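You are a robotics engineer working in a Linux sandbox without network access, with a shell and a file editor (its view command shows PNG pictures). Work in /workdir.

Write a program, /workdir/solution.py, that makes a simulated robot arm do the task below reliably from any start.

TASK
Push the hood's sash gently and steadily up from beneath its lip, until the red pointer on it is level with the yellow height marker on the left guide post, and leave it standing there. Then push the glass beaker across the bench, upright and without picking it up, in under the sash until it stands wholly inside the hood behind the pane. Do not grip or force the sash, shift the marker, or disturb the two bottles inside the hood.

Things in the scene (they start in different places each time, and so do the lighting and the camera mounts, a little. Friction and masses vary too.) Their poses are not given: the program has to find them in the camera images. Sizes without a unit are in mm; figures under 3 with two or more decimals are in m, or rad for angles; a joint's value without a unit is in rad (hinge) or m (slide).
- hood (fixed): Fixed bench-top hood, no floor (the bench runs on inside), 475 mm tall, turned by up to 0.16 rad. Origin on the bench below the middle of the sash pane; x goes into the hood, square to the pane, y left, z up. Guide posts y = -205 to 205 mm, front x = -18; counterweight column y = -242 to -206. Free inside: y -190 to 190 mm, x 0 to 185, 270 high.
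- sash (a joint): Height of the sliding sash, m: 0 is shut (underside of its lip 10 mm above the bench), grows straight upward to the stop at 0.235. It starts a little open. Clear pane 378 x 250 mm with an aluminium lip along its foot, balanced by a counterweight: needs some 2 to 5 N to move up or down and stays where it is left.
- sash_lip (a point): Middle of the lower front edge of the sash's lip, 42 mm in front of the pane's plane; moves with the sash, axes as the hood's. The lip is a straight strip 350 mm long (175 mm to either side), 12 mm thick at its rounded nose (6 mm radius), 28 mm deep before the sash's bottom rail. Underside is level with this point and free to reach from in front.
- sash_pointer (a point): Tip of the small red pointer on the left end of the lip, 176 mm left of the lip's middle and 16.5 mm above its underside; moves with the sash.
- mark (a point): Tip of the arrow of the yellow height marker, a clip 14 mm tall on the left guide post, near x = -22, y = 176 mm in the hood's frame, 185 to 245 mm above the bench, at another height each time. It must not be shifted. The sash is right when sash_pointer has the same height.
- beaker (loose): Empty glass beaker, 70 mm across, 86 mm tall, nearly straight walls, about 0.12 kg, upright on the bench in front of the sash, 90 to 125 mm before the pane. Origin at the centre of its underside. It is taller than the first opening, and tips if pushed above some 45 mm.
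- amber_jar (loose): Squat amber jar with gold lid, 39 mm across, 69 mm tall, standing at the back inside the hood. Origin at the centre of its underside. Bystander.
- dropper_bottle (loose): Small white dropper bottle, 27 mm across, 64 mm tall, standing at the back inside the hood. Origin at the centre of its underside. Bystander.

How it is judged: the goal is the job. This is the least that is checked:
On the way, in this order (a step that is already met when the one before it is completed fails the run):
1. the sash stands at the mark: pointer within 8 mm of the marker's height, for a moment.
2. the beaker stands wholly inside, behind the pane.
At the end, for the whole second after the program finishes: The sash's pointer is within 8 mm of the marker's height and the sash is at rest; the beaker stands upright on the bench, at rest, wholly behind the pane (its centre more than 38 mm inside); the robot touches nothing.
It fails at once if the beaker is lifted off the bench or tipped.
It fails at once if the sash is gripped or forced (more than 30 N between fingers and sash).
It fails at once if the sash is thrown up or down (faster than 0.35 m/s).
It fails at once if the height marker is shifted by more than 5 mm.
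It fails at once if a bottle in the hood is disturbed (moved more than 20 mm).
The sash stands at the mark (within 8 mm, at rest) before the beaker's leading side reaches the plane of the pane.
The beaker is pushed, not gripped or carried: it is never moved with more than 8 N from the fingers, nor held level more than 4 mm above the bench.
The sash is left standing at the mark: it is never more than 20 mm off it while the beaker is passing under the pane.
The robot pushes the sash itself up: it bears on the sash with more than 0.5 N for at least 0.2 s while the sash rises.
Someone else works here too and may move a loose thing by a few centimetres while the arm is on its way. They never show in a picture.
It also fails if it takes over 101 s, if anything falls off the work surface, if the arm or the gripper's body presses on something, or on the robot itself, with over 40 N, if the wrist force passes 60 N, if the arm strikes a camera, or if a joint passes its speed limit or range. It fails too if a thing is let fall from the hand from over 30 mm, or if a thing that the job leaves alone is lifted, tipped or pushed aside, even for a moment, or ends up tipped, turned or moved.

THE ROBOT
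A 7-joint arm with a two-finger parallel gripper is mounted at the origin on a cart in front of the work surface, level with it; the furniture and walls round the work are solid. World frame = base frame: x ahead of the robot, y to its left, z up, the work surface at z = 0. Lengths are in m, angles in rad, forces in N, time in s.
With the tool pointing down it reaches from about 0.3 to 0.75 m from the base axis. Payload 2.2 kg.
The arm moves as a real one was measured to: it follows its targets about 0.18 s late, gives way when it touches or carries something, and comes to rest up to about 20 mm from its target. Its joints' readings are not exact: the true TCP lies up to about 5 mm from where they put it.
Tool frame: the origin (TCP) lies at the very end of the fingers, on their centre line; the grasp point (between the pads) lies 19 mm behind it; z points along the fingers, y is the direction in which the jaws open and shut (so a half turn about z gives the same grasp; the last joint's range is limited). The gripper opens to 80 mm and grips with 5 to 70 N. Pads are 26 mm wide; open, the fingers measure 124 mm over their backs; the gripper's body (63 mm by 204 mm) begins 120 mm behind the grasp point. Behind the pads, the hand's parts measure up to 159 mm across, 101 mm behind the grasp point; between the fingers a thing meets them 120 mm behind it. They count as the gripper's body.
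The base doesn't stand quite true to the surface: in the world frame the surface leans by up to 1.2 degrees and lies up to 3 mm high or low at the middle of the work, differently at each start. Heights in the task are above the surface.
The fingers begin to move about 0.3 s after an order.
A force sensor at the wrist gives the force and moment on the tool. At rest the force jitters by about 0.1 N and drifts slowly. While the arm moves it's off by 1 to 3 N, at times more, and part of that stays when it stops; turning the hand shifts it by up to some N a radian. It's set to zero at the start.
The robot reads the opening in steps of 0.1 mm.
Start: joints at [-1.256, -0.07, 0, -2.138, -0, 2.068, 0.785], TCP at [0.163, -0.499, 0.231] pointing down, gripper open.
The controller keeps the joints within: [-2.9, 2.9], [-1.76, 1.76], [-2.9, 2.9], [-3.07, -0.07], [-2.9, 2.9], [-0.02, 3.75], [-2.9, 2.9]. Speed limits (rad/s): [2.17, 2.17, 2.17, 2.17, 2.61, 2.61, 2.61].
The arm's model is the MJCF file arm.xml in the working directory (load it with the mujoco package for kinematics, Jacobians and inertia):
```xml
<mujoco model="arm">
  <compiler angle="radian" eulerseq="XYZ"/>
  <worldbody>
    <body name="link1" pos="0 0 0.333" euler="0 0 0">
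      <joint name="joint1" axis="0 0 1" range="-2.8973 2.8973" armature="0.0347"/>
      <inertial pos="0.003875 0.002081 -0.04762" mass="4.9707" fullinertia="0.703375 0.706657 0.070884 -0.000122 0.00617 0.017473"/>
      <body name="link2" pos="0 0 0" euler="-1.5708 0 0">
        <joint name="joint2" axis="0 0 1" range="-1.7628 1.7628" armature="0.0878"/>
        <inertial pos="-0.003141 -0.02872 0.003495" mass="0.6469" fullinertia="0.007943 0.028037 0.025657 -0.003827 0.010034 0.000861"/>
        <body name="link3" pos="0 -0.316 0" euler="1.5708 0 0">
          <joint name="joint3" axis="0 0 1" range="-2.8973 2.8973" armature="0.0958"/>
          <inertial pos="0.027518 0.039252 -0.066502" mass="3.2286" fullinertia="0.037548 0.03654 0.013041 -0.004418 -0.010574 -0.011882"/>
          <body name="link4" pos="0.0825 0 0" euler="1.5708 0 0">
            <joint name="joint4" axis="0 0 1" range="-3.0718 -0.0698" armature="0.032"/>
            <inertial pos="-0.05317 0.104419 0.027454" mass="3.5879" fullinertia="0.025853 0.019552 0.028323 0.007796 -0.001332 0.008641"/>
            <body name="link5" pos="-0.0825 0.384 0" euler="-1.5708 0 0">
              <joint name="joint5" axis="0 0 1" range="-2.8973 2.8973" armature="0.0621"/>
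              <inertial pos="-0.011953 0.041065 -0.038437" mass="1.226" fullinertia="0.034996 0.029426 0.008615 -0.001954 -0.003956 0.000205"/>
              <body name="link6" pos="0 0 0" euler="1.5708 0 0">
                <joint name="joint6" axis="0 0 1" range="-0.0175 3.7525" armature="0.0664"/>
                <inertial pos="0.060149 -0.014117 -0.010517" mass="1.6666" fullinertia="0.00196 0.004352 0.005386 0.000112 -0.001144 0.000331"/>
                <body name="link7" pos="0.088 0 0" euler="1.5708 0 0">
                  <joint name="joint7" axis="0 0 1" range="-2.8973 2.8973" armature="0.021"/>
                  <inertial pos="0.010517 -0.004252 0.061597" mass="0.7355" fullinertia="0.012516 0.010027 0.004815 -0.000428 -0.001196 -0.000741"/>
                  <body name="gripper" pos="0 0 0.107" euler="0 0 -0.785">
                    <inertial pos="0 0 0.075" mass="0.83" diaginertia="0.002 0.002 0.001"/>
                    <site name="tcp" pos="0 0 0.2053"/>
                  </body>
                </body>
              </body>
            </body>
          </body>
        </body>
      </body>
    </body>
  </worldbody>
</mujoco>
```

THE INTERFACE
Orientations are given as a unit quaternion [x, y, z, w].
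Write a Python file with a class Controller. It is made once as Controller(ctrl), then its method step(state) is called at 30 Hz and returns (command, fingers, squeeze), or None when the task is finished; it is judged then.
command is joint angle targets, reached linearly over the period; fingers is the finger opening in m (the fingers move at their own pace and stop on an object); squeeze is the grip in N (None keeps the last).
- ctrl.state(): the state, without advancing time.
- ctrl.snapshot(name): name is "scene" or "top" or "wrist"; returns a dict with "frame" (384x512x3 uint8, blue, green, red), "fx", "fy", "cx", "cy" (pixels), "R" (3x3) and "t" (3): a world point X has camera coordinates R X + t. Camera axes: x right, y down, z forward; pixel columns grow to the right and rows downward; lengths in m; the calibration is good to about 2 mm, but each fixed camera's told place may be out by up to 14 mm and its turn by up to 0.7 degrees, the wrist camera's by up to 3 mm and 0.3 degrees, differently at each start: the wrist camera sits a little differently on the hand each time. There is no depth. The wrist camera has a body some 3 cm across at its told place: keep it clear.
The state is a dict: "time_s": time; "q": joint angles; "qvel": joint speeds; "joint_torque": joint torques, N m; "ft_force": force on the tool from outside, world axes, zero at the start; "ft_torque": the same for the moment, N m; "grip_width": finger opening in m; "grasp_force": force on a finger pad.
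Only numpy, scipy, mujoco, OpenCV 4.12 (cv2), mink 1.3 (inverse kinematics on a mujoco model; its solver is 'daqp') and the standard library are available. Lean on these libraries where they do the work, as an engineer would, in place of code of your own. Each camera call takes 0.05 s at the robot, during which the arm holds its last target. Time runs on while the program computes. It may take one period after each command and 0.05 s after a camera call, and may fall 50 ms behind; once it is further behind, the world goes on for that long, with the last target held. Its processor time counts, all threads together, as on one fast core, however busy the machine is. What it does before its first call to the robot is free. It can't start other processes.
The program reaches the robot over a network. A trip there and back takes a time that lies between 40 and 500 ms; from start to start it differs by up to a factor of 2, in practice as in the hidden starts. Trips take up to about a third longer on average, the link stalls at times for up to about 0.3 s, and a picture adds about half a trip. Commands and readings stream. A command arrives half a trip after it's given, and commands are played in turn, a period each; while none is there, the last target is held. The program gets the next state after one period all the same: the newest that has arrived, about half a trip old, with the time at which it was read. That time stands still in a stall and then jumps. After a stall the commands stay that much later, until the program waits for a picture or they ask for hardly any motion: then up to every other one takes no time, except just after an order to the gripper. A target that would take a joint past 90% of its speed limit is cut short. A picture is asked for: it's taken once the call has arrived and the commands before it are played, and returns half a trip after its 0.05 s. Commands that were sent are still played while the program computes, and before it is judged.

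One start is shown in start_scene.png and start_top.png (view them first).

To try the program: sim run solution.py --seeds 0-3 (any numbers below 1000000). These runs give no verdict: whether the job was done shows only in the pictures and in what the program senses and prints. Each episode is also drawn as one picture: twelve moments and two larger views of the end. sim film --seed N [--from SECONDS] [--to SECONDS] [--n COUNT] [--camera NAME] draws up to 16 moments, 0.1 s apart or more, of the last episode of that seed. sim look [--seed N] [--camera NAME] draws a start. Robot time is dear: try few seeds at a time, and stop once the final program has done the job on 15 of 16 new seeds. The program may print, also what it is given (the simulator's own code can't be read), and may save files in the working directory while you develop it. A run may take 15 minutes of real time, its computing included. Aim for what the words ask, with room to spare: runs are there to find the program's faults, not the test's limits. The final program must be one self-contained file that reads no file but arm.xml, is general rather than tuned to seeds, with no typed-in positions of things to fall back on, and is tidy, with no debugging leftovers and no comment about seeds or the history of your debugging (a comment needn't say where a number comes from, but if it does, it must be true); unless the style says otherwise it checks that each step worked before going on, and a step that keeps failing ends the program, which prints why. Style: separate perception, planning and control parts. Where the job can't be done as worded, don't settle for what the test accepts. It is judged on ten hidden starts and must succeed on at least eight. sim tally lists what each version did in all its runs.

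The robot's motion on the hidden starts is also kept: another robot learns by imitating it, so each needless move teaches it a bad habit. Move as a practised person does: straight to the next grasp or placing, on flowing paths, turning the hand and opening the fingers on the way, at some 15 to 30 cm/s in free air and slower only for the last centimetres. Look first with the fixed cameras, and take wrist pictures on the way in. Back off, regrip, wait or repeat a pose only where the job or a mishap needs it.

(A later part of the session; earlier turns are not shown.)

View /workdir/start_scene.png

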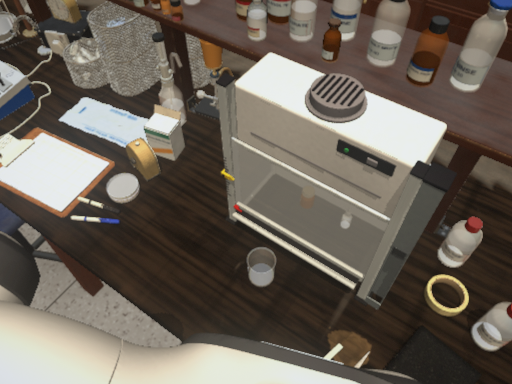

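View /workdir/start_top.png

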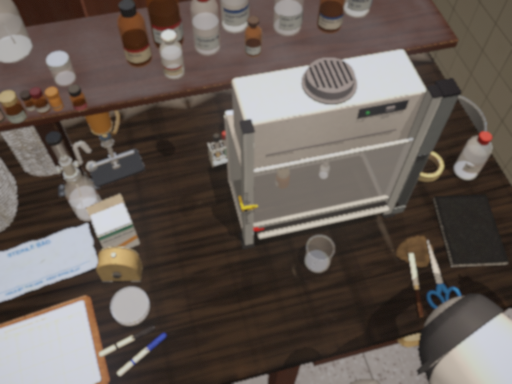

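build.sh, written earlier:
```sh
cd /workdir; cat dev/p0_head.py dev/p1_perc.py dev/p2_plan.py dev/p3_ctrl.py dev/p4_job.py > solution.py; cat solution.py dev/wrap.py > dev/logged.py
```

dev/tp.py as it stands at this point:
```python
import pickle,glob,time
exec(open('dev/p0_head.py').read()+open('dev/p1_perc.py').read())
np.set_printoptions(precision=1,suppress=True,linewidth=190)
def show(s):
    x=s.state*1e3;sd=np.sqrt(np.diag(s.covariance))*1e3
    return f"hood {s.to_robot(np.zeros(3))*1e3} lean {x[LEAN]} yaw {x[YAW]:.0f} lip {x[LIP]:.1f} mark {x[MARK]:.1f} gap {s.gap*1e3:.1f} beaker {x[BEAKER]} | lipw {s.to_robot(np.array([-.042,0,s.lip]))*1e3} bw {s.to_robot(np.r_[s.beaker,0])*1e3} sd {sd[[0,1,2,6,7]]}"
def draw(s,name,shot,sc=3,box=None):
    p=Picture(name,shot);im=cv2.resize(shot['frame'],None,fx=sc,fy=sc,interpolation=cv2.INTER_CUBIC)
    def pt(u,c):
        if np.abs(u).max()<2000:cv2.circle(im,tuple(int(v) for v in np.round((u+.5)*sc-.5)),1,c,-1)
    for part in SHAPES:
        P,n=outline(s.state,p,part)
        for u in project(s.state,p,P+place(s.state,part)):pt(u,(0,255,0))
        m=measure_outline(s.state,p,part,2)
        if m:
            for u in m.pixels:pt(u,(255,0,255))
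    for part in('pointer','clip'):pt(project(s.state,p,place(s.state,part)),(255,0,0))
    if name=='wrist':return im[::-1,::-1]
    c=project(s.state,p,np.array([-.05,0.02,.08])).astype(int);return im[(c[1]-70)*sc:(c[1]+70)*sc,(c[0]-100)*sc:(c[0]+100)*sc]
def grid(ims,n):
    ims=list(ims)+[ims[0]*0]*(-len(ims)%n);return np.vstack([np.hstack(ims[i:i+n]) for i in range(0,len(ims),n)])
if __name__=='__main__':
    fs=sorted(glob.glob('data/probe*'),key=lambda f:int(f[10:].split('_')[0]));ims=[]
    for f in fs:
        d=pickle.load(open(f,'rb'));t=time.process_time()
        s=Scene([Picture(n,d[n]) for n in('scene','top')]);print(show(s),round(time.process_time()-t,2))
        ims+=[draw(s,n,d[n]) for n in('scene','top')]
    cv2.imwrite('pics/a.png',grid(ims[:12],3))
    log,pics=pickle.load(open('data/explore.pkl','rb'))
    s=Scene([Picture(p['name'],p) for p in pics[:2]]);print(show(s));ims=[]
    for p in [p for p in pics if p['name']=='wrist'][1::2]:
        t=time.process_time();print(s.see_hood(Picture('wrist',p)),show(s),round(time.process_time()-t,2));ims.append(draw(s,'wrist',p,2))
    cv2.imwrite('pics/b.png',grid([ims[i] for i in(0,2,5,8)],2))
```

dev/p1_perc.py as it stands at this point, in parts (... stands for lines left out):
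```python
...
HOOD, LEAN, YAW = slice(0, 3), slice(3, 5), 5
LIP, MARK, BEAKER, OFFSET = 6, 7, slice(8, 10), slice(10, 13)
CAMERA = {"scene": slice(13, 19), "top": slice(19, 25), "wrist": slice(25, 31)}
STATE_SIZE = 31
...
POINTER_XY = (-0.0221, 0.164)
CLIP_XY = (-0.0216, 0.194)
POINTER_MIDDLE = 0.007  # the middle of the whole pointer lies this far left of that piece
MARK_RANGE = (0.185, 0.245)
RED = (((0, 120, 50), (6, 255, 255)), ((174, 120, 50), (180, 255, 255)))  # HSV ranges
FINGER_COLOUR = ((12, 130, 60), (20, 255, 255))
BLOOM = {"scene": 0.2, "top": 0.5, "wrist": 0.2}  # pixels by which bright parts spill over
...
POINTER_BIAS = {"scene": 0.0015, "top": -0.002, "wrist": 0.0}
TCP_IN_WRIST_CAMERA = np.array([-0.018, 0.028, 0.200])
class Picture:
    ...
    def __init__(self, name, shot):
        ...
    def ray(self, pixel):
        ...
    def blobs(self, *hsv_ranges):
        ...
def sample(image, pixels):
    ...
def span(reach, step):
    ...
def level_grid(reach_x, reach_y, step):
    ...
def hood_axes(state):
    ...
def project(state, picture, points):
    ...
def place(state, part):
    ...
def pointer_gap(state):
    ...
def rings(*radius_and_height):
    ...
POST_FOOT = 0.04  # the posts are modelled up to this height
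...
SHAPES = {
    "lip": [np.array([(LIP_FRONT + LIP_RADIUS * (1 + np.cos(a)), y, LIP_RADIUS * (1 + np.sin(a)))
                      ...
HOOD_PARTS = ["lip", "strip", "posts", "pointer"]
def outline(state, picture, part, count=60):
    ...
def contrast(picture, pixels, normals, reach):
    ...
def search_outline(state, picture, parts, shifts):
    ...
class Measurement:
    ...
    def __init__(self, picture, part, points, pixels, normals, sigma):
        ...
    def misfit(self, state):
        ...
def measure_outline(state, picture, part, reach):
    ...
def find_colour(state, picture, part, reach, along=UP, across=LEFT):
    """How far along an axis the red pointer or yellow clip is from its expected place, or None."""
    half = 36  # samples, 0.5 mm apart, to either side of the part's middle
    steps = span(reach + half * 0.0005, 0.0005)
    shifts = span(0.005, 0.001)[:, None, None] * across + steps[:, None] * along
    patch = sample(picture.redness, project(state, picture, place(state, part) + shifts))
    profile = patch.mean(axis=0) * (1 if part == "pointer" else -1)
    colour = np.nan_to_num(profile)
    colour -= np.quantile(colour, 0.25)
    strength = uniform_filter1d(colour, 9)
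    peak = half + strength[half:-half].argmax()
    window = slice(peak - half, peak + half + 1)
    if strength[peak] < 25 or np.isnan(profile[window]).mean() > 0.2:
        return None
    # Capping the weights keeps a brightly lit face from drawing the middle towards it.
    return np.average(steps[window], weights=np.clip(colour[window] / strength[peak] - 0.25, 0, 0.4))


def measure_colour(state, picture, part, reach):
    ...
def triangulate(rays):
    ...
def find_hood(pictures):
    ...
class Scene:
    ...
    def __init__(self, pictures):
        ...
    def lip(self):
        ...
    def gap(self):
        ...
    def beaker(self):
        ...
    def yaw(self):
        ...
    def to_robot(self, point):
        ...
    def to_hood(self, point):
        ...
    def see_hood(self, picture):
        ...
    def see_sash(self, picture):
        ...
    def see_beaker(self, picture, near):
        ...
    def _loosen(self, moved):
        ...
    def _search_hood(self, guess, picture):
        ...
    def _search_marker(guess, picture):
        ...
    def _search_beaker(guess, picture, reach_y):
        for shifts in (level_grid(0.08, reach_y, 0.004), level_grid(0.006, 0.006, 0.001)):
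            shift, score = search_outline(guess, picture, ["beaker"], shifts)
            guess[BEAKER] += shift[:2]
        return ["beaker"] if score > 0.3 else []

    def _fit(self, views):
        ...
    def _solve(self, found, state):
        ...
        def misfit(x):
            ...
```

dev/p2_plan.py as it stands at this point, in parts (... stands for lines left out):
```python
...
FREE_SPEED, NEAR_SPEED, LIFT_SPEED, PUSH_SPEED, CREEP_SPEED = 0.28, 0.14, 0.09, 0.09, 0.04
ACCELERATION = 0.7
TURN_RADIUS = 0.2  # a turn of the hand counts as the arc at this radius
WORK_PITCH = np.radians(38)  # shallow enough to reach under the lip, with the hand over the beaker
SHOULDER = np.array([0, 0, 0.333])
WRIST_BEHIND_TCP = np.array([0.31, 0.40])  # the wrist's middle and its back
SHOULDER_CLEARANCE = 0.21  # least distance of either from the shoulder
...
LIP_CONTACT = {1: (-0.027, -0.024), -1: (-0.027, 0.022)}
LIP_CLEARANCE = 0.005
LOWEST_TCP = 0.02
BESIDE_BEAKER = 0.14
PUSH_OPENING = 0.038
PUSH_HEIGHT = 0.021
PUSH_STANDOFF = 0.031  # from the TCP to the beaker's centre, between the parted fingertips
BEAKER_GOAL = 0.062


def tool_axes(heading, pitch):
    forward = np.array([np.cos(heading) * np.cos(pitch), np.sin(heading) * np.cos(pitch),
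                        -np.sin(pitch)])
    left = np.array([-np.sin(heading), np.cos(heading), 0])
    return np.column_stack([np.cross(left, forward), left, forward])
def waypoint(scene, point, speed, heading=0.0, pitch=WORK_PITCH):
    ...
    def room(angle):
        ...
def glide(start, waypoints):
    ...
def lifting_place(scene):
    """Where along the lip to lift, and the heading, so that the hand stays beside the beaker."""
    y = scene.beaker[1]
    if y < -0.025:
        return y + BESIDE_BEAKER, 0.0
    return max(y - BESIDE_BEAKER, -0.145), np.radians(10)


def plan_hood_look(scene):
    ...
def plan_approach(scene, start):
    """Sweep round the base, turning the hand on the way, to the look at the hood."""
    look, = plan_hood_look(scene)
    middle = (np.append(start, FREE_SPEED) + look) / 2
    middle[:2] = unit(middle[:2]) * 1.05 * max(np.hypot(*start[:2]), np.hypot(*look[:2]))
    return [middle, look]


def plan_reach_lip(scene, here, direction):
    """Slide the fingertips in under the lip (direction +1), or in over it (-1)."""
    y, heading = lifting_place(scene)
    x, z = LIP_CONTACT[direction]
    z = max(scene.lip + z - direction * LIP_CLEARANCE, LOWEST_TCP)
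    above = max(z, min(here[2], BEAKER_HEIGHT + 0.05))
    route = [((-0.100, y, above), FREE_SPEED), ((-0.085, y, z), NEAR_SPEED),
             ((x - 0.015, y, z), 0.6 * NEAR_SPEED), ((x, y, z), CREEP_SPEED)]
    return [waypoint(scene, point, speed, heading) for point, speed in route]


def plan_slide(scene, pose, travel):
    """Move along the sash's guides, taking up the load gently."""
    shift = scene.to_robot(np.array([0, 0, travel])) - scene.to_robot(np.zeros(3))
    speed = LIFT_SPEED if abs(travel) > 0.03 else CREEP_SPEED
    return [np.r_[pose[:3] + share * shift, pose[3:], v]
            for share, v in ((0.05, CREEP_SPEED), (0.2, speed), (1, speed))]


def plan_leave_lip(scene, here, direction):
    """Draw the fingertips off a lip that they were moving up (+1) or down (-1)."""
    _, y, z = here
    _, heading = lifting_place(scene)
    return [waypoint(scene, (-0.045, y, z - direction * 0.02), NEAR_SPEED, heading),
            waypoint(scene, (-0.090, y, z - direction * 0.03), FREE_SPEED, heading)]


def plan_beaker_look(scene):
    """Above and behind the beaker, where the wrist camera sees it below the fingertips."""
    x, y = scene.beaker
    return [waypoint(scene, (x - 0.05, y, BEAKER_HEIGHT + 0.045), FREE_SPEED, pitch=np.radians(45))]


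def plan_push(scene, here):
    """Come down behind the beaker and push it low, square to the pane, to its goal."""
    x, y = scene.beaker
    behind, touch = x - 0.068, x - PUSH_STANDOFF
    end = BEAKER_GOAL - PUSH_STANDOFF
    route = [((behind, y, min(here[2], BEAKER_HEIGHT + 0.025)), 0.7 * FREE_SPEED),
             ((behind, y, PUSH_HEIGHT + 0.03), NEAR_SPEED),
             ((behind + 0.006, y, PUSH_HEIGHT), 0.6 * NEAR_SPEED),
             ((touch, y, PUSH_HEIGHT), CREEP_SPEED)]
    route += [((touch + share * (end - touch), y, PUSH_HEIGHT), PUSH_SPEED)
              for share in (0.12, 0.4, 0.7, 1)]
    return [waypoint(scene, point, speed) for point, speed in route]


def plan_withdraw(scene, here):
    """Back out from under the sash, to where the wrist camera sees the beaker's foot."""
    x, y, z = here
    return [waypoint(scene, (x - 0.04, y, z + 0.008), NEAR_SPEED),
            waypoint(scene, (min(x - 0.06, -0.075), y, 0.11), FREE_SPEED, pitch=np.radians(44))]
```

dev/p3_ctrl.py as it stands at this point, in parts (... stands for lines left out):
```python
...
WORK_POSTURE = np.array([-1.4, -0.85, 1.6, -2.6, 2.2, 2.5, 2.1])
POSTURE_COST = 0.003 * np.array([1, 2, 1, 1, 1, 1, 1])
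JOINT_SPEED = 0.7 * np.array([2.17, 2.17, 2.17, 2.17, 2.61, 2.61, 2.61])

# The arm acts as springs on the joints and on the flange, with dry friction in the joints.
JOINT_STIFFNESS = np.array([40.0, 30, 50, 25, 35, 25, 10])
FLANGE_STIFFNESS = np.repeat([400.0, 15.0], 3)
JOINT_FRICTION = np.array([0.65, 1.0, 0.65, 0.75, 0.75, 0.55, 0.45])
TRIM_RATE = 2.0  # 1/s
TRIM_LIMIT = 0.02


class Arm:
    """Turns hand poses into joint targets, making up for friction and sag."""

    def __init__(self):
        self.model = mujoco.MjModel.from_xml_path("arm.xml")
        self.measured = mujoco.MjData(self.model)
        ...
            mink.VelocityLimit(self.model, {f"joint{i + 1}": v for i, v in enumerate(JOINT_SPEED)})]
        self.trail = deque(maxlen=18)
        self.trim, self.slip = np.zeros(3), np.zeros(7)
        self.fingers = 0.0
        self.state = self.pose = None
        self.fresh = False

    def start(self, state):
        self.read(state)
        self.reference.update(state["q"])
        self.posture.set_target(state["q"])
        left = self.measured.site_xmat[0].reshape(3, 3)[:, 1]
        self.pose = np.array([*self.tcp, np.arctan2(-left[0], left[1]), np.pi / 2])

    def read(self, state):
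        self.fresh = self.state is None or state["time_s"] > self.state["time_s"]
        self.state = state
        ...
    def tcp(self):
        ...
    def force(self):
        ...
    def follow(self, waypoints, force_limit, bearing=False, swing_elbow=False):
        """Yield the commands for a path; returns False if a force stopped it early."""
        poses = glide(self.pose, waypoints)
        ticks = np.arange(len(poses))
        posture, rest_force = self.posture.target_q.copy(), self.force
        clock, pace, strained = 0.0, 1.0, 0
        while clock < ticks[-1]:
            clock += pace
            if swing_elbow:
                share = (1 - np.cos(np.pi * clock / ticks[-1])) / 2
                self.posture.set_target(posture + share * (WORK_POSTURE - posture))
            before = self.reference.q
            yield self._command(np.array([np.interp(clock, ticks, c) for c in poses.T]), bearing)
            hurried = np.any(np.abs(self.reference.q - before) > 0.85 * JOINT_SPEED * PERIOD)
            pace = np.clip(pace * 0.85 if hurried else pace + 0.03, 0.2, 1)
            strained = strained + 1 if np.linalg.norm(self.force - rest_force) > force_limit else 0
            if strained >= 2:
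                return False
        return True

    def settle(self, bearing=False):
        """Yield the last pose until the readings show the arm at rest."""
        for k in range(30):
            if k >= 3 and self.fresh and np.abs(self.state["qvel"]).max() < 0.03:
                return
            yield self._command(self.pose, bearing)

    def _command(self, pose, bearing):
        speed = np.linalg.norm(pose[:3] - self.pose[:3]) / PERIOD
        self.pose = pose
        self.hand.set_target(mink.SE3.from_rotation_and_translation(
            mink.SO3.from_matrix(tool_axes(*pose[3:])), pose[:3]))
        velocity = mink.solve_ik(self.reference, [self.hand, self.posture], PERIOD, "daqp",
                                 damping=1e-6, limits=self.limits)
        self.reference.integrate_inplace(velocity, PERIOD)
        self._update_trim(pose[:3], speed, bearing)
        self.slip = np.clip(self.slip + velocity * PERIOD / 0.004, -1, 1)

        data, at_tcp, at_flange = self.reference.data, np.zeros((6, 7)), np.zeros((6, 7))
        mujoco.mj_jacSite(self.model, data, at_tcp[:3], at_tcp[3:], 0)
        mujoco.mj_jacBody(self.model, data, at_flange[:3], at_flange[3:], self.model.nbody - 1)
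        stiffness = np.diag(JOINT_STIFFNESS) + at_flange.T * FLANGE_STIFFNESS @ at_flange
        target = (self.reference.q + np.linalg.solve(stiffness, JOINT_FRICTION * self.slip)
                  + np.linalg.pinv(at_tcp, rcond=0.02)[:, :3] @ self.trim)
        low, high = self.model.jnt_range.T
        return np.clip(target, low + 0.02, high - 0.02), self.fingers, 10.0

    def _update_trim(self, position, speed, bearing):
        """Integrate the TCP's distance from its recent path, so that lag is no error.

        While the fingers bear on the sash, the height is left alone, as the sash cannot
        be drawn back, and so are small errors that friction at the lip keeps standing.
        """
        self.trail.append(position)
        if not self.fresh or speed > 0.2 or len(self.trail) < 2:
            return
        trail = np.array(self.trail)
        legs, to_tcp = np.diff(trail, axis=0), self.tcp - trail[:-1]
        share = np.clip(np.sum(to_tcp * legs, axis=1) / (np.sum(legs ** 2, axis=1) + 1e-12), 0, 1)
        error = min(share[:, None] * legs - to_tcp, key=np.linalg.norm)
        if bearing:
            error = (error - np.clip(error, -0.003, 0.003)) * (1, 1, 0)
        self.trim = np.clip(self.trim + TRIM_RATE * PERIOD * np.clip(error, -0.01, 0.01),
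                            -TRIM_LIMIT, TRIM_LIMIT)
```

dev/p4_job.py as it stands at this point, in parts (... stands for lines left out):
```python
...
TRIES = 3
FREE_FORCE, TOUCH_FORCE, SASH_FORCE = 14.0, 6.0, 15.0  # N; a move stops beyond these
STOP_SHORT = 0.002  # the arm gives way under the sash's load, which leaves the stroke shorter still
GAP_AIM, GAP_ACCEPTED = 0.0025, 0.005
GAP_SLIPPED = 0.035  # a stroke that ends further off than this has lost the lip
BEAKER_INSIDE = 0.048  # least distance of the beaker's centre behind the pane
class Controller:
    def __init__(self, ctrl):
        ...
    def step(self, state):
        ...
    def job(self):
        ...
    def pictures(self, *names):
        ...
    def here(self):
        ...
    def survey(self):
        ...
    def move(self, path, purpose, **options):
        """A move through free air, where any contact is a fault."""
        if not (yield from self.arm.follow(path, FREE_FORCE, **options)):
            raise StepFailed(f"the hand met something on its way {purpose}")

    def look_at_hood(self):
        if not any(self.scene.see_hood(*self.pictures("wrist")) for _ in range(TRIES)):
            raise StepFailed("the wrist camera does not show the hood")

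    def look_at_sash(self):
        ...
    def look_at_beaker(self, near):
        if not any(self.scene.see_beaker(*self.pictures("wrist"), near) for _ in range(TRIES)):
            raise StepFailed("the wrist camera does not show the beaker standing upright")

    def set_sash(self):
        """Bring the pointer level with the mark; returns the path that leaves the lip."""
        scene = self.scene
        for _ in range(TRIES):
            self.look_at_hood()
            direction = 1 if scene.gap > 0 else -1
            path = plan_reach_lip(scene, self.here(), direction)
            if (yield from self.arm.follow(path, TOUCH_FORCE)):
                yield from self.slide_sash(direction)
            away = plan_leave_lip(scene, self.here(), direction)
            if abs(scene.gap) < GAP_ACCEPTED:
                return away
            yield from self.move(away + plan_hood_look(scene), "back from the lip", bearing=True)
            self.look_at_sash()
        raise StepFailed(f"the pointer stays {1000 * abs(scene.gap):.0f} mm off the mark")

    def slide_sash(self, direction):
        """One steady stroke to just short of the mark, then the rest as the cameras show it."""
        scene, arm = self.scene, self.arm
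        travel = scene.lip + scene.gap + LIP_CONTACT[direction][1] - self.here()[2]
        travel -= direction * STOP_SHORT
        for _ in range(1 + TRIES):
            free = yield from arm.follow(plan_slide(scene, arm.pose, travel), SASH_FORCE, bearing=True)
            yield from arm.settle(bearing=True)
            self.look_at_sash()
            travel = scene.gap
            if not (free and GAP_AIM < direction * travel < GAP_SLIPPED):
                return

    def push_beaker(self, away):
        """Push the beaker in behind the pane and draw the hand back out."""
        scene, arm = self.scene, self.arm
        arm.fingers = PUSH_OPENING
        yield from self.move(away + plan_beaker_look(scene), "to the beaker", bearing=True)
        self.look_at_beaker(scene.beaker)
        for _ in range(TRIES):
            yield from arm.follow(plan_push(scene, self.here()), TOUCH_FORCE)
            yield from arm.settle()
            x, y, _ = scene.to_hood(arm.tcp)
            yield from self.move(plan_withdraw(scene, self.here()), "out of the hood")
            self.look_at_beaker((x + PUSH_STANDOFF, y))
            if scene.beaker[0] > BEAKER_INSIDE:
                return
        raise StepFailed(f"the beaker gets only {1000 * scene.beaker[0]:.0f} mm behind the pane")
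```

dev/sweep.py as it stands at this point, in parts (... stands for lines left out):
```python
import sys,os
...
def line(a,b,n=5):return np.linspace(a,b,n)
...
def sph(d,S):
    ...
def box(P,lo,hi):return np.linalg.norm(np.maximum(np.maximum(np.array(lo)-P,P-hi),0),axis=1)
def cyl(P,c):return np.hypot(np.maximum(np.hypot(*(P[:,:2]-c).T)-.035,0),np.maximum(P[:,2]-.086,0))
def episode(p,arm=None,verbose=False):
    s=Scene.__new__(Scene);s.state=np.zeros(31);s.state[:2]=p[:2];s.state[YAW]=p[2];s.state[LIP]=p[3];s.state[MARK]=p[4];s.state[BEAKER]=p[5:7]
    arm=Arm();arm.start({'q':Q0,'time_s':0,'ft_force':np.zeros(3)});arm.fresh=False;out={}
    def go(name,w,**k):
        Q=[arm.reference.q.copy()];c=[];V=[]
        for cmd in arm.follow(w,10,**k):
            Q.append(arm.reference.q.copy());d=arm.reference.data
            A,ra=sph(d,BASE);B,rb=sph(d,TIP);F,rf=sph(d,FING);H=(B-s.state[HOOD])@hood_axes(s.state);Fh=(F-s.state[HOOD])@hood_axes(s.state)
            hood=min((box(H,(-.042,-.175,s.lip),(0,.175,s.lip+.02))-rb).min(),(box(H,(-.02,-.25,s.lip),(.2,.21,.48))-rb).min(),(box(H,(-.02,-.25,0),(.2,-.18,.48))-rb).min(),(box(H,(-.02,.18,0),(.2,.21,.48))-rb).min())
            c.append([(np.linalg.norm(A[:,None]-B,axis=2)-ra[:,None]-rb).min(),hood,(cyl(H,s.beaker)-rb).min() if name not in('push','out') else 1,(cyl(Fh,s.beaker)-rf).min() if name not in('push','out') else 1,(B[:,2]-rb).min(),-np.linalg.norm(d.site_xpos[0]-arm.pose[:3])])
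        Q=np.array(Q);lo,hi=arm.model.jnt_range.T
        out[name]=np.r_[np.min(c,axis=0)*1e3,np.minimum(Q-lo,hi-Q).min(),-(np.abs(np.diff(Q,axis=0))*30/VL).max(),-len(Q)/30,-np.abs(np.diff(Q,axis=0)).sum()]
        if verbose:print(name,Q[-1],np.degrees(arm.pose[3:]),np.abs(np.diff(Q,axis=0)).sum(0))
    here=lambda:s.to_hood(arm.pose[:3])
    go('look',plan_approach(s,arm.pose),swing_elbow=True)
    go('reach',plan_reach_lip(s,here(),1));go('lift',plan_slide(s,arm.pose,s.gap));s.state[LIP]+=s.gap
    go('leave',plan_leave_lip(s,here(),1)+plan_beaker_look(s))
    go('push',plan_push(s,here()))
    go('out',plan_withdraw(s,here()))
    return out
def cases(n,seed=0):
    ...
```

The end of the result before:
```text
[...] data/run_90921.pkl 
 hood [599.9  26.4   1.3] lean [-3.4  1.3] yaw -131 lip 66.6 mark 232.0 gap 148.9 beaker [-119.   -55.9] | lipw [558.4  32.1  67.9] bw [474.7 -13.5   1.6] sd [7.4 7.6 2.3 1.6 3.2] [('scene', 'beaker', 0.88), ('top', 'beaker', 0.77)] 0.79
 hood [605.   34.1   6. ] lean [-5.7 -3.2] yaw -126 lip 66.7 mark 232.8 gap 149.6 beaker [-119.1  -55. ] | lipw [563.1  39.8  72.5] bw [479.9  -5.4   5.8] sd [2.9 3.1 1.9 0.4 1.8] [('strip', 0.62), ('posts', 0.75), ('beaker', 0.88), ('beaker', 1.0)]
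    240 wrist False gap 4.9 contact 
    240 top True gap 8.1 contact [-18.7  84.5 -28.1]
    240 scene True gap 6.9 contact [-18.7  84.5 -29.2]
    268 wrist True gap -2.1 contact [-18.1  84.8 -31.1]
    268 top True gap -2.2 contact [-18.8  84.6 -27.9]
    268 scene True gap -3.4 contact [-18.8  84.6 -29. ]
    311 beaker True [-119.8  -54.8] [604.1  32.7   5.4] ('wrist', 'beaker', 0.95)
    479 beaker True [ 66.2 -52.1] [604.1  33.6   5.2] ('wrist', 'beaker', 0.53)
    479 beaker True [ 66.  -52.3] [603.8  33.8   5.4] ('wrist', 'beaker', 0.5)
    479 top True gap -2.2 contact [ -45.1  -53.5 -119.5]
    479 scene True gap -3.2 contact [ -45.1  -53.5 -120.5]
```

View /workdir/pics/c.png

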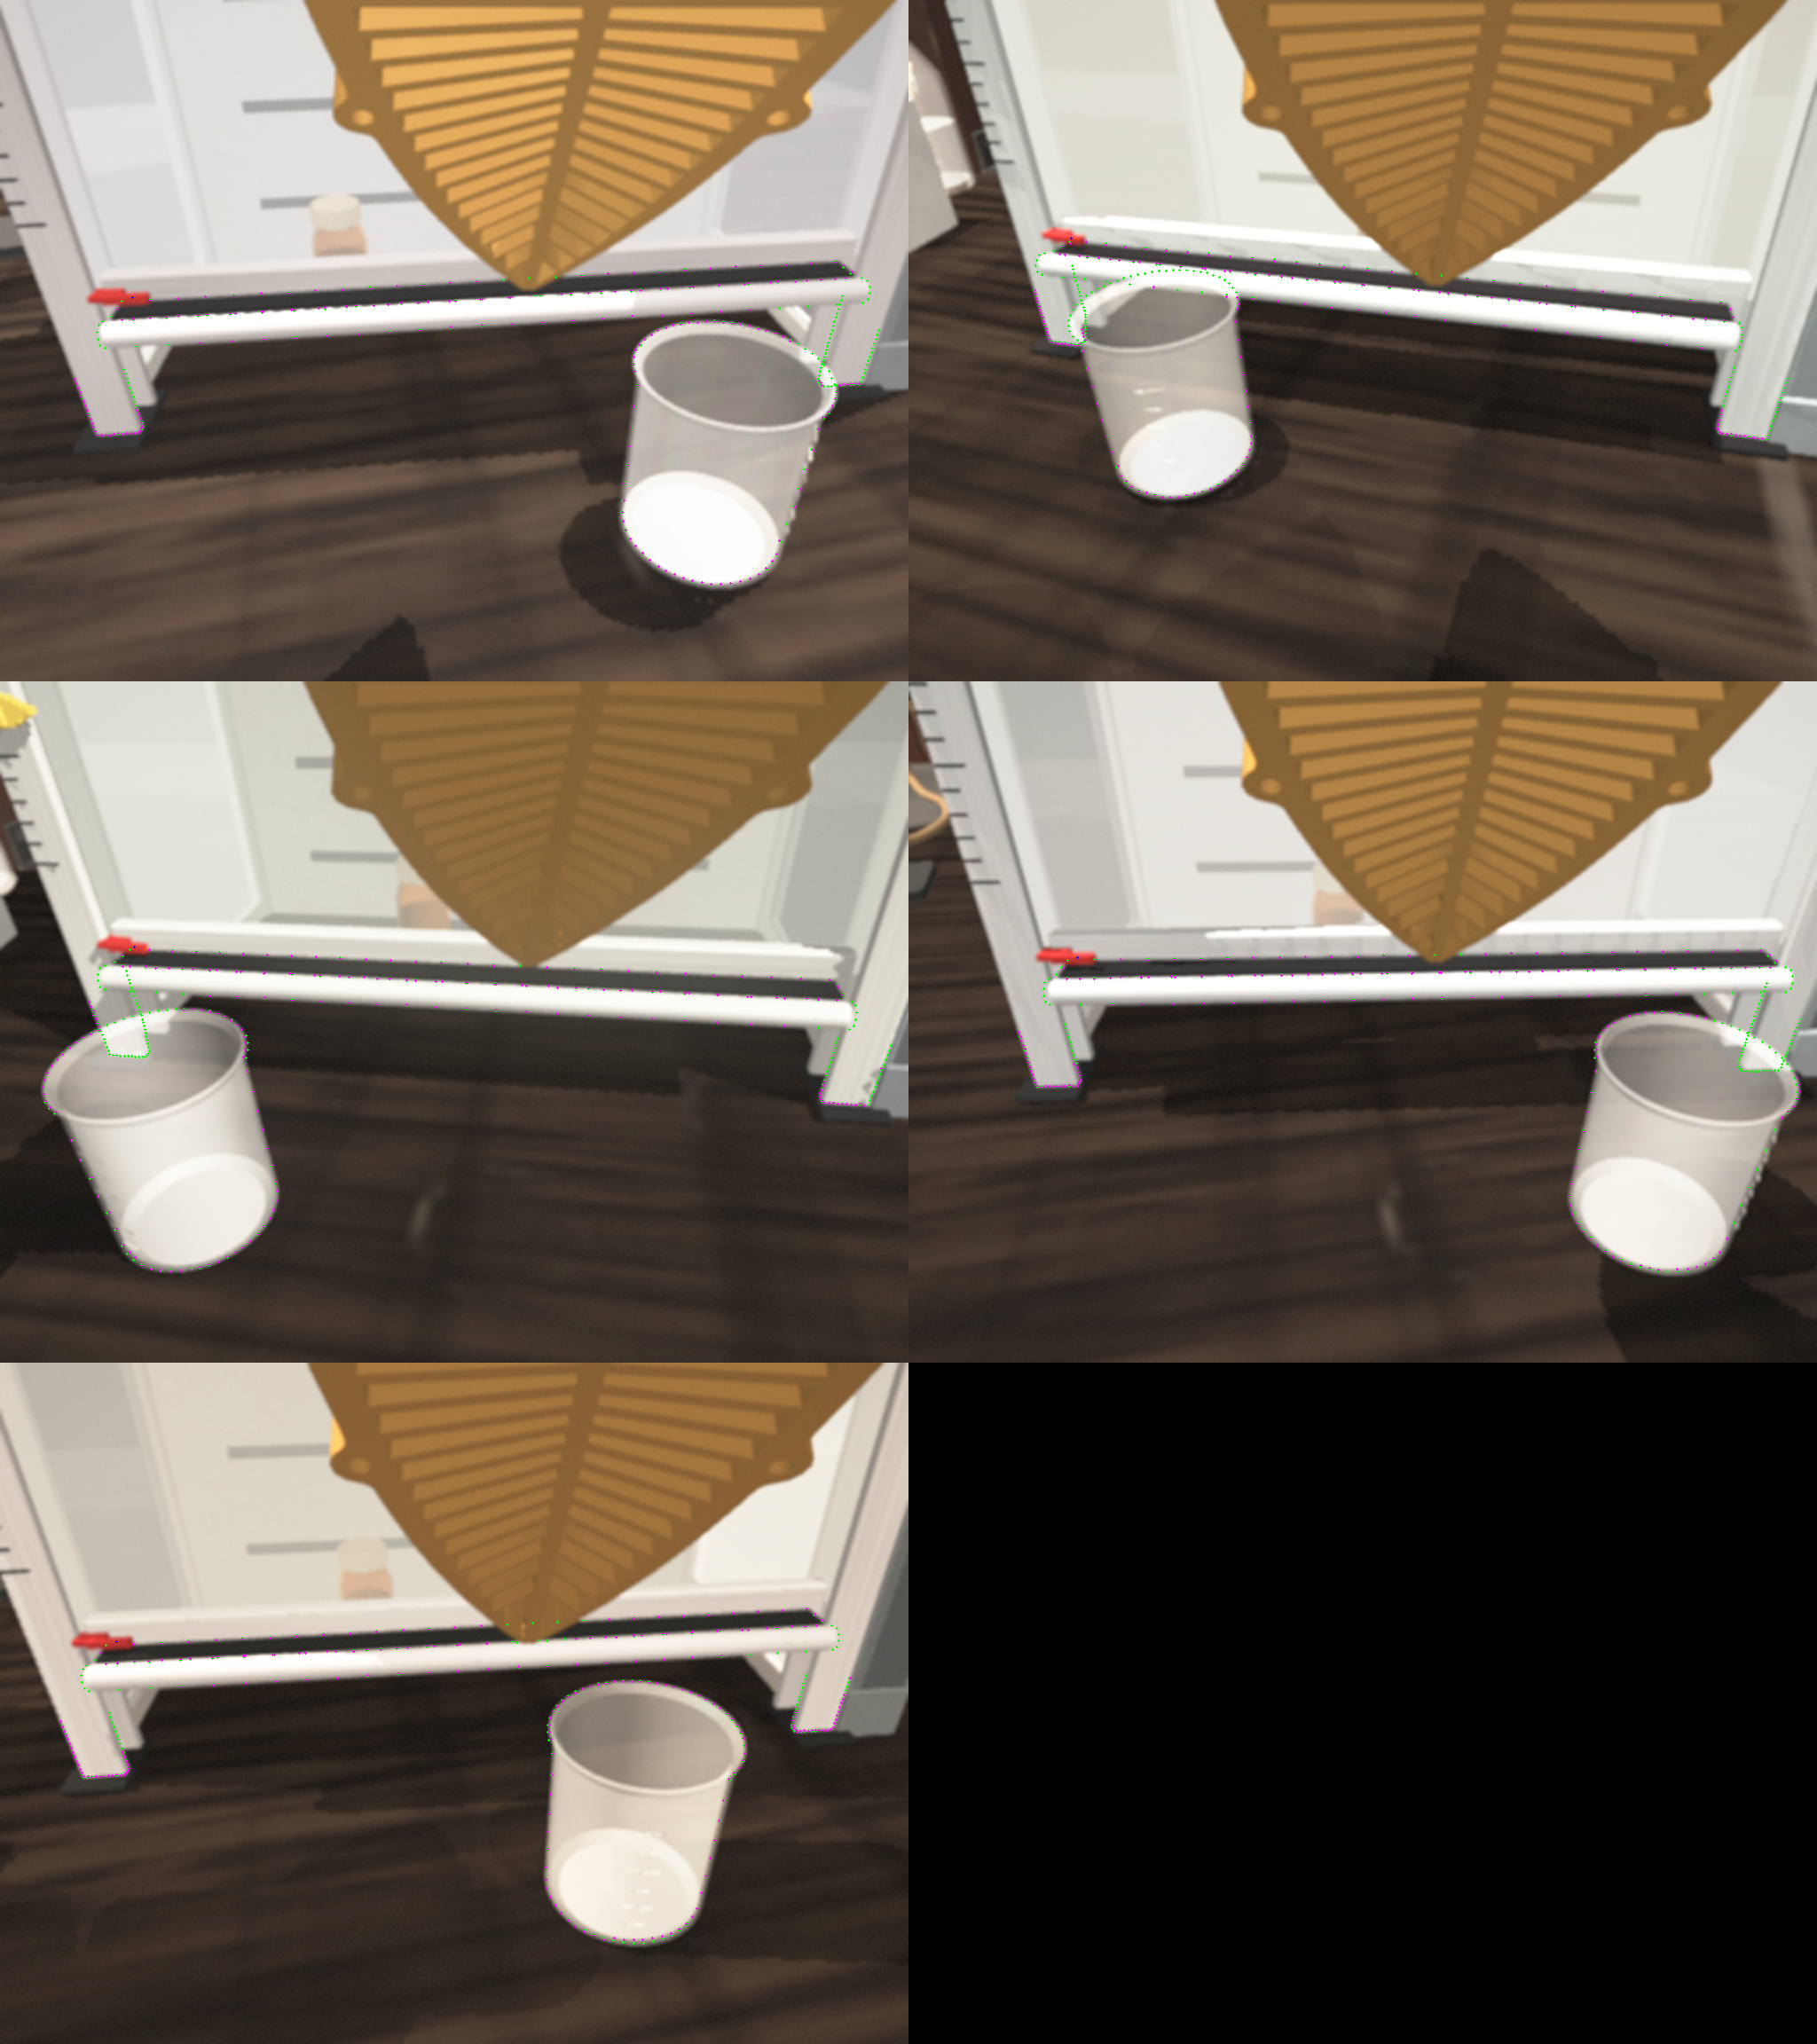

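```bash
cd /workdir; python - <<'E'
s=open('dev/p1_perc.py').read()
s=s.replace("np.isnan(profile[window]).mean() > 0.2:","np.isnan(profile[peak - half // 2:peak + half // 2]).any():")
s=s.replace('''["beaker"] if score > 0.3 else''','''["beaker"] if score > 0.27 else''')
open('dev/p1_perc.py','w').write(s)

s=open('dev/p2_plan.py').read()
s=s.replace("return y + BESIDE_BEAKER, 0.0","return max(y + BESIDE_BEAKER, 0.065), 0.0")
a=s.index('def plan_leave_lip');b=s.index('def plan_beaker_look')
s=s[:a]+'''def plan_leave_lip(scene, pose, direction):
    """Draw the fingertips off a lip that they were moving up (+1) or down (-1)."""
    _, y, z = scene.to_hood(pose[:3])
    heading = pose[3] - scene.yaw
    return [waypoint(scene, (-0.045, y, z - direction * 0.02), NEAR_SPEED, heading),
            waypoint(scene, (-0.090, y, z - direction * 0.03), FREE_SPEED, heading)]


'''+s[b:]
s=s.replace('''    route += [((touch + share * (end - touch), y, PUSH_HEIGHT), PUSH_SPEED)
''','''    inward = np.clip(y, -BEAKER_SIDE_LIMIT, BEAKER_SIDE_LIMIT) - y
    route += [((touch + share * (end - touch), y + share * inward, PUSH_HEIGHT), PUSH_SPEED)
''').replace("BEAKER_GOAL = 0.062\n","BEAKER_GOAL = 0.059  # well behind the pane, well short of the bottles at the back\nBEAKER_SIDE_LIMIT = 0.115  # keeps the beaker off the posts\n")
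s=s.replace("y, 0.11), FREE_SPEED, pitch=np.radians(44))","y, 0.12), FREE_SPEED, pitch=np.radians(44))")
s=s.replace("def plan_reach_lip(scene, here, direction)","def plan_reach_lip(scene, pose, direction)").replace("min(here[2], BEAKER_HEIGHT + 0.05)","min(pose[2], BEAKER_HEIGHT + 0.05)")
s=s.replace("def plan_push(scene, here)","def plan_push(scene, pose)").replace("min(here[2], BEAKER_HEIGHT + 0.025)","min(pose[2], BEAKER_HEIGHT + 0.025)")
s=s.replace("def plan_withdraw(scene, here)","def plan_withdraw(scene, pose)").replace("x, y, z = here","x, y, z = scene.to_hood(pose[:3])")
open('dev/p2_plan.py','w').write(s)

s=open('dev/p3_ctrl.py').read()
a=s.index('    def settle');b=s.index('        self.hand.set_target')
s=s[:a]+'''    def settle(self, bearing=False):
        """Yield the last pose until the arm, which lags its targets, has come to rest."""
        for k in range(30):
            if k >= 6 and self.fresh and np.abs(self.state["qvel"]).max() < 0.05:
                return
            yield self._command(self.pose, bearing)

    def _command(self, pose, bearing):
        self.trail.append(pose[:3])
        slow = np.linalg.norm(pose[:3] - self.pose[:3]) < TRIM_SPEED * PERIOD
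        if self.fresh and slow and not bearing:
            self._update_trim()
        self.pose = pose
'''+s[b:]
s=s.replace("        self._update_trim(pose[:3], speed, bearing)\n","")
a=s.index('    def _update_trim');b=s.index('        trail = np.array(self.trail)')
s=s[:a]+'''    def _update_trim(self):
        """Integrate the TCP's distance from its recent path, so that mere lag is no error."""
'''+s[b:]
s=s.replace('''        if bearing:
            error = (error - np.clip(error, -0.003, 0.003)) * (1, 1, 0)
''','')
s=s.replace('''np.pi / 2])

    def read''','''np.pi / 2])
        self.trail.append(self.pose[:3])

    def read''')
s=s.replace("TRIM_LIMIT = 0.02\n","TRIM_LIMIT = 0.02\nTRIM_SPEED = 0.2  # errors at higher speeds pass by themselves\n")
s=s.replace('''        """Yield the commands for a path; returns False if a force stopped it early."""''','''        """Yield the commands for a path; returns False if a force stopped it early.

        With `bearing`, the fingers may be resting on the sash, and the trim is held so
        that it does not strain against it. With `swing_elbow`, the arm takes up its work
        posture on the way. The path slows down while a joint is near its speed limit.
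        """''')
open('dev/p3_ctrl.py','w').write(s)
s=open('dev/sweep.py').read()
s=s.replace("here()","arm.pose")
open('dev/sweep.py','w').write(s)
E
cat > dev/p4_job.py <<'E'
# =============================================================================
# The job
# =============================================================================

TRIES = 3
FREE_FORCE, TOUCH_FORCE, SASH_FORCE = 14.0, 6.0, 15.0  # N; a move stops beyond these
STOP_SHORT = 0.003  # the sash's load bends the arm, which leaves the main stroke shorter still
GAP_AIM, GAP_ACCEPTED = 0.0025, 0.005
LIP_LOST = 0.02  # fingertips this far from where they meet the lip have slipped off it
BEAKER_INSIDE = 0.046  # least distance of the beaker's centre behind the pane


class Controller:
    def __init__(self, ctrl):
        self.ctrl = ctrl
        self.arm = Arm()
        self.scene = None
        self.commands = self.job()

    def step(self, state):
        self.arm.read(state)
        try:
            return next(self.commands, None)
        except StepFailed as failure:
            print(f"Stopped: {failure}.")
            return None

    def job(self):
        self.arm.start()
        scene = self.scene = self.survey()
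        yield from self.move(plan_approach(scene, self.arm.pose), "to the hood", swing_elbow=True)
        away = yield from self.set_sash()
        yield from self.push_beaker(away)
        self.look_at_sash()
        if abs(scene.gap) > GAP_ACCEPTED + 0.002:
            raise StepFailed(f"the sash has ended up {1000 * abs(scene.gap):.0f} mm off the mark")
        print(f"Done: pointer {1000 * abs(scene.gap):.1f} mm off the mark, "
              f"beaker {1000 * scene.beaker[0]:.0f} mm behind the pane.")

    def set_sash(self):
        """Bring the pointer level with the mark; returns the path that leaves the lip."""
        scene, arm = self.scene, self.arm
        for _ in range(TRIES):
            self.look_at_hood()
            direction = 1 if scene.gap > 0 else -1
            if (yield from arm.follow(plan_reach_lip(scene, arm.pose, direction), TOUCH_FORCE)):
                yield from self.slide_sash(direction)
            away = plan_leave_lip(scene, arm.pose, direction)
            if abs(scene.gap) < GAP_ACCEPTED:
                return away
            yield from self.move(away + plan_hood_look(scene), "back from the lip", bearing=True)
            self.look_at_sash()
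        raise StepFailed(f"the pointer stays {1000 * abs(scene.gap):.0f} mm off the mark")

    def slide_sash(self, direction):
        """One steady stroke to just short of the mark, then the rest as the cameras show it."""
        scene, arm = self.scene, self.arm

        def height_over_contact(point):
            return scene.to_hood(point)[2] - scene.lip - LIP_CONTACT[direction][1]

        travel = scene.gap - height_over_contact(arm.pose[:3]) - direction * STOP_SHORT
        for _ in range(1 + TRIES):
            free = yield from arm.follow(plan_slide(scene, arm.pose, travel), SASH_FORCE, bearing=True)
            yield from arm.settle(bearing=True)
            self.look_at_sash()
            travel = scene.gap
            if direction * travel < GAP_AIM or not free or abs(height_over_contact(arm.tcp)) > LIP_LOST:
                return

    def push_beaker(self, away):
        """Push the beaker in behind the pane and draw the hand back out."""
        scene, arm = self.scene, self.arm
        arm.fingers = PUSH_OPENING
        yield from self.move(away + plan_beaker_look(scene), "to the beaker", bearing=True)
        self.look_at_beaker(scene.beaker)
        for _ in range(TRIES):
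            yield from arm.follow(plan_push(scene, arm.pose), TOUCH_FORCE)
            yield from arm.settle()
            x, y, _ = scene.to_hood(arm.tcp)
            yield from self.move(plan_withdraw(scene, arm.pose), "back from the beaker")
            self.look_at_beaker((x + PUSH_STANDOFF, y))
            if scene.beaker[0] > BEAKER_INSIDE:
                return
        raise StepFailed(f"the beaker's centre stays at {1000 * scene.beaker[0]:.0f} mm from the pane")

    def move(self, path, purpose, **options):
        """A move through free air, where any contact is a fault."""
        if not (yield from self.arm.follow(path, FREE_FORCE, **options)):
            raise StepFailed(f"the hand met something on its way {purpose}")

    def picture(self, camera):
        return Picture(camera, self.ctrl.snapshot(camera))

    def survey(self):
        for tries_left in reversed(range(TRIES)):
            try:
                return Scene([self.picture("scene"), self.picture("top")])
            except StepFailed:
                if not tries_left:
                    raise

    def look_at_hood(self):
        if not any(self.scene.see_hood(self.picture("wrist")) for _ in range(TRIES)):
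            raise StepFailed("the wrist camera does not show the hood")

    def look_at_sash(self):
        """On the left the arm blocks the top camera, on the right the scene camera."""
        _, y, z = self.scene.to_hood(self.arm.pose[:3])
        cameras = ["top", "scene"] if y < 0.03 else ["scene", "top"]
        if y >= 0.03 and z > self.scene.lip + self.scene.gap - 0.04:
            cameras.insert(0, "wrist")
        if not any(self.scene.see_sash(self.picture(camera)) for camera in cameras * 2):
            raise StepFailed("no camera shows the pointer and the marker")

    def look_at_beaker(self, near):
        if not any(self.scene.see_beaker(self.picture("wrist"), near) for _ in range(TRIES)):
            raise StepFailed("the wrist camera does not show the beaker standing upright")
E
python - <<'E'
s=open('/workdir/dev/p3_ctrl.py').read()
s=s.replace('''    def start(self, state):
        self.read(state)
        self.reference.update(state["q"])
        self.posture.set_target(state["q"])
''','''    def start(self):
        """Take the last reading, with the tool pointing down, as the start of the first path."""
        self.reference.update(self.state["q"])
        self.posture.set_target(self.state["q"])
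''')
open('/workdir/dev/p3_ctrl.py','w').write(s)
s=open('/workdir/dev/sweep.py').read()
s=s.replace("arm.start({'q':Q0,'time_s':0,'ft_force':np.zeros(3)})","arm.read({'q':Q0,'time_s':0,'ft_force':np.zeros(3)});arm.start()")
open('/workdir/dev/sweep.py','w').write(s)
E
sh dev/build.sh; python dev/sweep.py | tail -13; mkdir -p data/old; mv data/run_* data/old; sim run dev/logged.py --seeds 30-35
```

```text
self hood beakerH beakerF floor ikerr margin speed time travel
look   [ 38.21 107.18 144.85  56.2  211.91  -4.37   0.07  -0.7   -4.07 -11.96] [22 37 37 54 20 16 11 11 16 37]
       [ 82.29 142.83 176.83 106.86 212.09  -0.47   0.22  -0.53  -3.05  -7.62]
reach  [40.85 62.01 17.97 54.54 48.85 -0.65  0.07 -0.7  -1.9  -4.6 ] [38 11  5 54 26  5  4  8  5  5]
       [72.41 62.56 57.23 83.86 73.66 -0.22  0.17 -0.6  -1.67 -3.2 ]
lift   [75.83 62.14 18.25 67.52 49.24 -0.04  0.07 -0.2  -2.6  -2.72] [22 11  5 38 55 37  4  5 10  5]
       [132.24  62.7   57.46  85.98  74.05  -0.01   0.24  -0.14  -1.95  -1.67]
leave  [ 32.95  62.15 115.51  33.7  143.92  -2.56   0.07  -0.7   -2.8   -8.61] [46 22 29 29  8 58  5  5 45 45]
       [ 52.49  62.71 140.16  42.05 181.08  -0.24   0.14  -0.57  -1.47  -2.98]
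push   [  30.48   42.08 1000.   1000.     49.85   -1.61    0.07   -0.7    -5.13   -9.75] [26 29  0  0  8  6  0  6 45 45]
       [  47.29   53.08 1000.   1000.     49.86   -0.17    0.07   -0.48   -3.82   -5.22]
out    [  58.28   42.35 1000.   1000.     49.94   -0.31    0.07   -0.48   -1.2    -2.66] [37 29  0  0 54 37  3 58  0 37]
       [ 114.62   53.45 1000.   1000.     49.94   -0.23    0.11   -0.38   -1.2    -2.35]
seed 30: ran (19.08 s, 0.09 s of it while the program computed)
  peaks (forces smoothed over 0.04 s; joint_speed as a share of its limit): {'wrist_N': 3.92, 'joint_speed': 0.53}
  printed:
    t=0.0 hood [591.1 -15.8  -0.6] yaw 34 lean [-5. -4.] lip 69.2 mark 232.0 gap 146.3 beaker [-114.8  -77. ] tcp [-444.3 -468.2  229.3]
    t=3.7 hood [ 5.922e+02 -1.350e+01 -2.000e-01] yaw 33 lean [-10.  -6.] lip 70.1 mark 233.5 gap 146.9 beaker [-115.3  -77.2] tcp [-128.4  -13.9  147.6]
    t=8.2 hood [ 5.922e+02 -1.350e+01 -2.000e-01] yaw 33 lean [-10.  -6.] lip 201.8 mark 233.2 gap 14.8 beaker [-115.3  -77.2] tcp [-29.8  62.2 182.1]
    t=9.7 hood [592.3 -13.5   1.6] yaw 34 lean [-9. -9.] lip 217.1 mark 234.3 gap 0.7 beaker [-115.2  -77.1] tcp [-29.6  62.2 193.5]
    t=11.4 hood [590.5 -14.6  -1.2] yaw 34 lean [ -7. -14.] lip 218.6 mark 235.7 gap 0.6 beaker [-114.8  -77.4] tcp [-147.   -52.7  141.6]
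    Done: pointer 1.2 mm off the mark, beaker 58 mm behind the pane.
    t=17.0 hood [591.8 -13.5   0. ] yaw 36 lean [ -7. -15.] lip 217.7 mark 235.4 gap 1.2 beaker [ 58.2 -78.9] tcp [-48.5 -80.5  93.4]
    key 05942
seed 31: ran (18.31 s, 0.1 s of it while the program computed)
  peaks (forces smoothed over 0.04 s; joint_speed as a share of its limit): {'wrist_N': 3.92, 'joint_speed': 0.58}
  printed:
    t=0.0 hood [612.6 -96.    1.1] yaw -8 lean [ 5. -4.] lip 66.6 mark 182.6 gap 99.5 beaker [-124.6  -64. ] tcp [-446.4 -404.   232.2]
    t=3.5 hood [608.7 -90.3  -0.8] yaw -6 lean [  5. -12.] lip 67.6 mark 185.0 gap 100.9 beaker [-123.2  -64.9] tcp [-122.9   -7.6  149.3]
    t=7.4 hood [608.7 -90.3  -0.8] yaw -6 lean [  5. -12.] lip 154.0 mark 185.0 gap 14.5 beaker [-123.2  -64.9] tcp [-29.7  72.4 135.4]
    t=8.7 hood [ 6.089e+02 -9.030e+01  6.000e-01] yaw -6 lean [  5. -14.] lip 167.6 mark 185.6 gap 1.6 beaker [-123.2  -64.8] tcp [-29.8  72.4 147.3]
    t=10.6 hood [607.8 -90.5  -1.8] yaw -5 lean [  8. -18.] lip 168.7 mark 186.6 gap 1.4 beaker [-123.6  -64. ] tcp [-159.3  -50.8  133.7]
    Done: pointer 1.5 mm off the mark, beaker 53 mm behind the pane.
    t=16.3 hood [ 6.094e+02 -9.130e+01 -5.000e-01] yaw -4 lean [  8. -19.] lip 168.4 mark 186.4 gap 1.5 beaker [ 53.2 -61.2] tcp [-46.  -66.3  87.5]
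    key 89829
seed 32: ran (17.67 s, 0.1 s of it while the program computed)
  peaks (forces smoothed over 0.04 s; joint_speed as a share of its limit): {'wrist_N': 3.09, 'joint_speed': 0.55}
  printed:
    t=0.0 hood [582.8  25.    0.8] yaw -57 lean [ 0. -3.] lip 69.4 mark 242.9 gap 157.0 beaker [-92.5  34. ] tcp [-389.5 -545.8  229.9]
    t=3.3 hood [584.8  16.6   1.4] yaw -57 lean [-2. -1.] lip 67.9 mark 240.9 gap 156.5 beaker [-92.2  32.9] tcp [-125.  -106.1  146.3]
    t=7.8 hood [584.8  16.6   1.4] yaw -57 lean [-2. -1.] lip 208.4 mark 241.0 gap 16.0 beaker [-92.2  32.9] tcp [ -31.2 -108.7  189.4]
    t=8.9 hood [584.8  16.6   1.4] yaw -57 lean [-2. -1.] lip 222.3 mark 241.0 gap 2.2 beaker [-92.2  32.9] tcp [ -32.2 -108.5  203.5]
    t=10.5 hood [586.5  17.9   1.6] yaw -58 lean [-4. -3.] lip 222.8 mark 241.6 gap 2.2 beaker [-91.8  34.1] tcp [-139.5   19.5  137.3]
    Done: pointer 1.3 mm off the mark, beaker 59 mm behind the pane.
    t=15.8 hood [587.6  19.    2.8] yaw -58 lean [-3. -4.] lip 223.9 mark 241.7 gap 1.3 beaker [59.5 32.6] tcp [-57.   35.9 108.3]
    key 94939
seed 33: ran (18.7 s, 0.09 s of it while the program computed)
  peaks (forces smoothed over 0.04 s; joint_speed as a share of its limit): {'wrist_N': 3.66, 'joint_speed': 0.62}
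  printed:
    t=0.0 hood [592.9   8.3   1.3] yaw -86 lean [-1.  7.] lip 68.0 mark 209.4 gap 124.9 beaker [-98.6   8.9] tcp [-387.3 -541.5  224.4]
    t=3.4 hood [595.2  15.2  -1.6] yaw -82 lean [-0. 15.] lip 65.3 mark 205.4 gap 123.6 beaker [-99.9   7.4] tcp [-124.9 -130.1  151.6]
    t=7.8 hood [595.2  15.2  -1.6] yaw -82 lean [-0. 15.] lip 170.6 mark 205.5 gap 18.3 beaker [-99.9   7.4] tcp [ -31.8 -133.8  154.5]
    t=9.2 hood [595.2  15.2  -1.6] yaw -82 lean [-0. 15.] lip 187.5 mark 205.5 gap 1.5 beaker [-99.9   7.4] tcp [ -32.2 -133.8  171.7]
    t=10.9 hood [595.4  16.5  -0.9] yaw -83 lean [-2. 15.] lip 187.7 mark 205.7 gap 1.5 beaker [-99.9   8.5] tcp [-138.   -13.3  133.6]
    Done: pointer 1.4 mm off the mark, beaker 58 mm behind the pane.
    t=16.6 hood [5.959e+02 1.750e+01 5.000e-01] yaw -82 lean [-1. 13.] lip 188.0 mark 205.9 gap 1.4 beaker [58.5  5.5] tcp [-49.2   8.7  99.4]
    key 01048
seed 34: ran (18.17 s, 0.08 s of it while the program computed)
  peaks (forces smoothed over 0.04 s; joint_speed as a share of its limit): {'wrist_N': 3.99, 'joint_speed': 0.52}
  printed:
    t=0.0 hood [5.827e+02 7.760e+01 5.000e-01] yaw 55 lean [1. 3.] lip 62.6 mark 231.5 gap 152.4 beaker [-95.3  79.6] tcp [-452.3 -551.2  227.9]
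    t=3.6 hood [ 5.839e+02  8.210e+01 -1.000e-01] yaw 57 lean [1. 7.] lip 61.8 mark 229.9 gap 151.6 beaker [-95.4  78.8] tcp [-128.2  -74.5  146.8]
    t=8.0 hood [ 5.839e+02  8.210e+01 -1.000e-01] yaw 57 lean [1. 7.] lip 199.6 mark 229.7 gap 13.6 beaker [-95.4  78.8] tcp [-31.5 -61.2 177.1]
    t=9.1 hood [ 5.839e+02  8.210e+01 -1.000e-01] yaw 57 lean [1. 7.] lip 210.9 mark 229.5 gap 2.0 beaker [-95.4  78.8] tcp [-32.  -61.2 189. ]
    t=10.7 hood [5.862e+02 8.340e+01 3.000e-01] yaw 55 lean [0. 6.] lip 211.3 mark 229.8 gap 2.0 beaker [-94.2  79.4] tcp [-140.4   59.7  139. ]
    Done: pointer 0.1 mm off the mark, beaker 64 mm behind the pane.
    t=16.0 hood [587.3  83.3   1.3] yaw 54 lean [0. 5.] lip 213.1 mark 229.7 gap 0.1 beaker [64.4 77.5] tcp [-28.1  80.6  72. ]
    key 21400
seed 35: ran (18.5 s, 0.09 s of it while the program computed)
  peaks (forces smoothed over 0.04 s; joint_speed as a share of its limit): {'wrist_N': 2.95, 'joint_speed': 0.64}
  printed:
    t=0.0 hood [591.7 -20.2   1.1] yaw 143 lean [4. 1.] lip 53.5 mark 187.0 gap 116.9 beaker [-109.4   81. ] tcp [-493.3 -410.7  229.4]
    t=3.4 hood [594.9  -8.9   0.9] yaw 146 lean [4. 9.] lip 50.9 mark 183.1 gap 115.6 beaker [-110.7   81.1] tcp [-131.9  -82.5  150.8]
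    t=7.5 hood [594.9  -8.9   0.9] yaw 146 lean [4. 9.] lip 157.0 mark 183.1 gap 9.6 beaker [-110.7   81.1] tcp [-29.7 -61.4 132.3]
    t=8.6 hood [594.9  -8.8   0.9] yaw 146 lean [4. 9.] lip 165.9 mark 183.2 gap 0.8 beaker [-110.7   81.1] tcp [-30.  -61.2 140.5]
    t=10.5 hood [ 5.964e+02 -8.300e+00 -1.000e-01] yaw 145 lean [3. 8.] lip 166.2 mark 183.5 gap 0.8 beaker [-110.1   81.7] tcp [-148.2   62.5  127.3]
    Done: pointer 2.3 mm off the mark, beaker 64 mm behind the pane.
    t=16.5 hood [596.7  -7.1   1.3] yaw 145 lean [3. 6.] lip 164.9 mark 183.8 gap 2.3 beaker [63.6 80.7] tcp [-48.8  81.   97.5]
    key 73817
seed 30 drawn, picture: /workdir/pics/film_24_30.png
seed 31 drawn, picture: /workdir/pics/film_24_31.png
seed 32 drawn, picture: /workdir/pics/film_24_32.png
seed 33 drawn, picture: /workdir/pics/film_24_33.png
seed 34 drawn, picture: /workdir/pics/film_24_34.png
seed 35 drawn, picture: /workdir/pics/film_24_35.png
6 run
```

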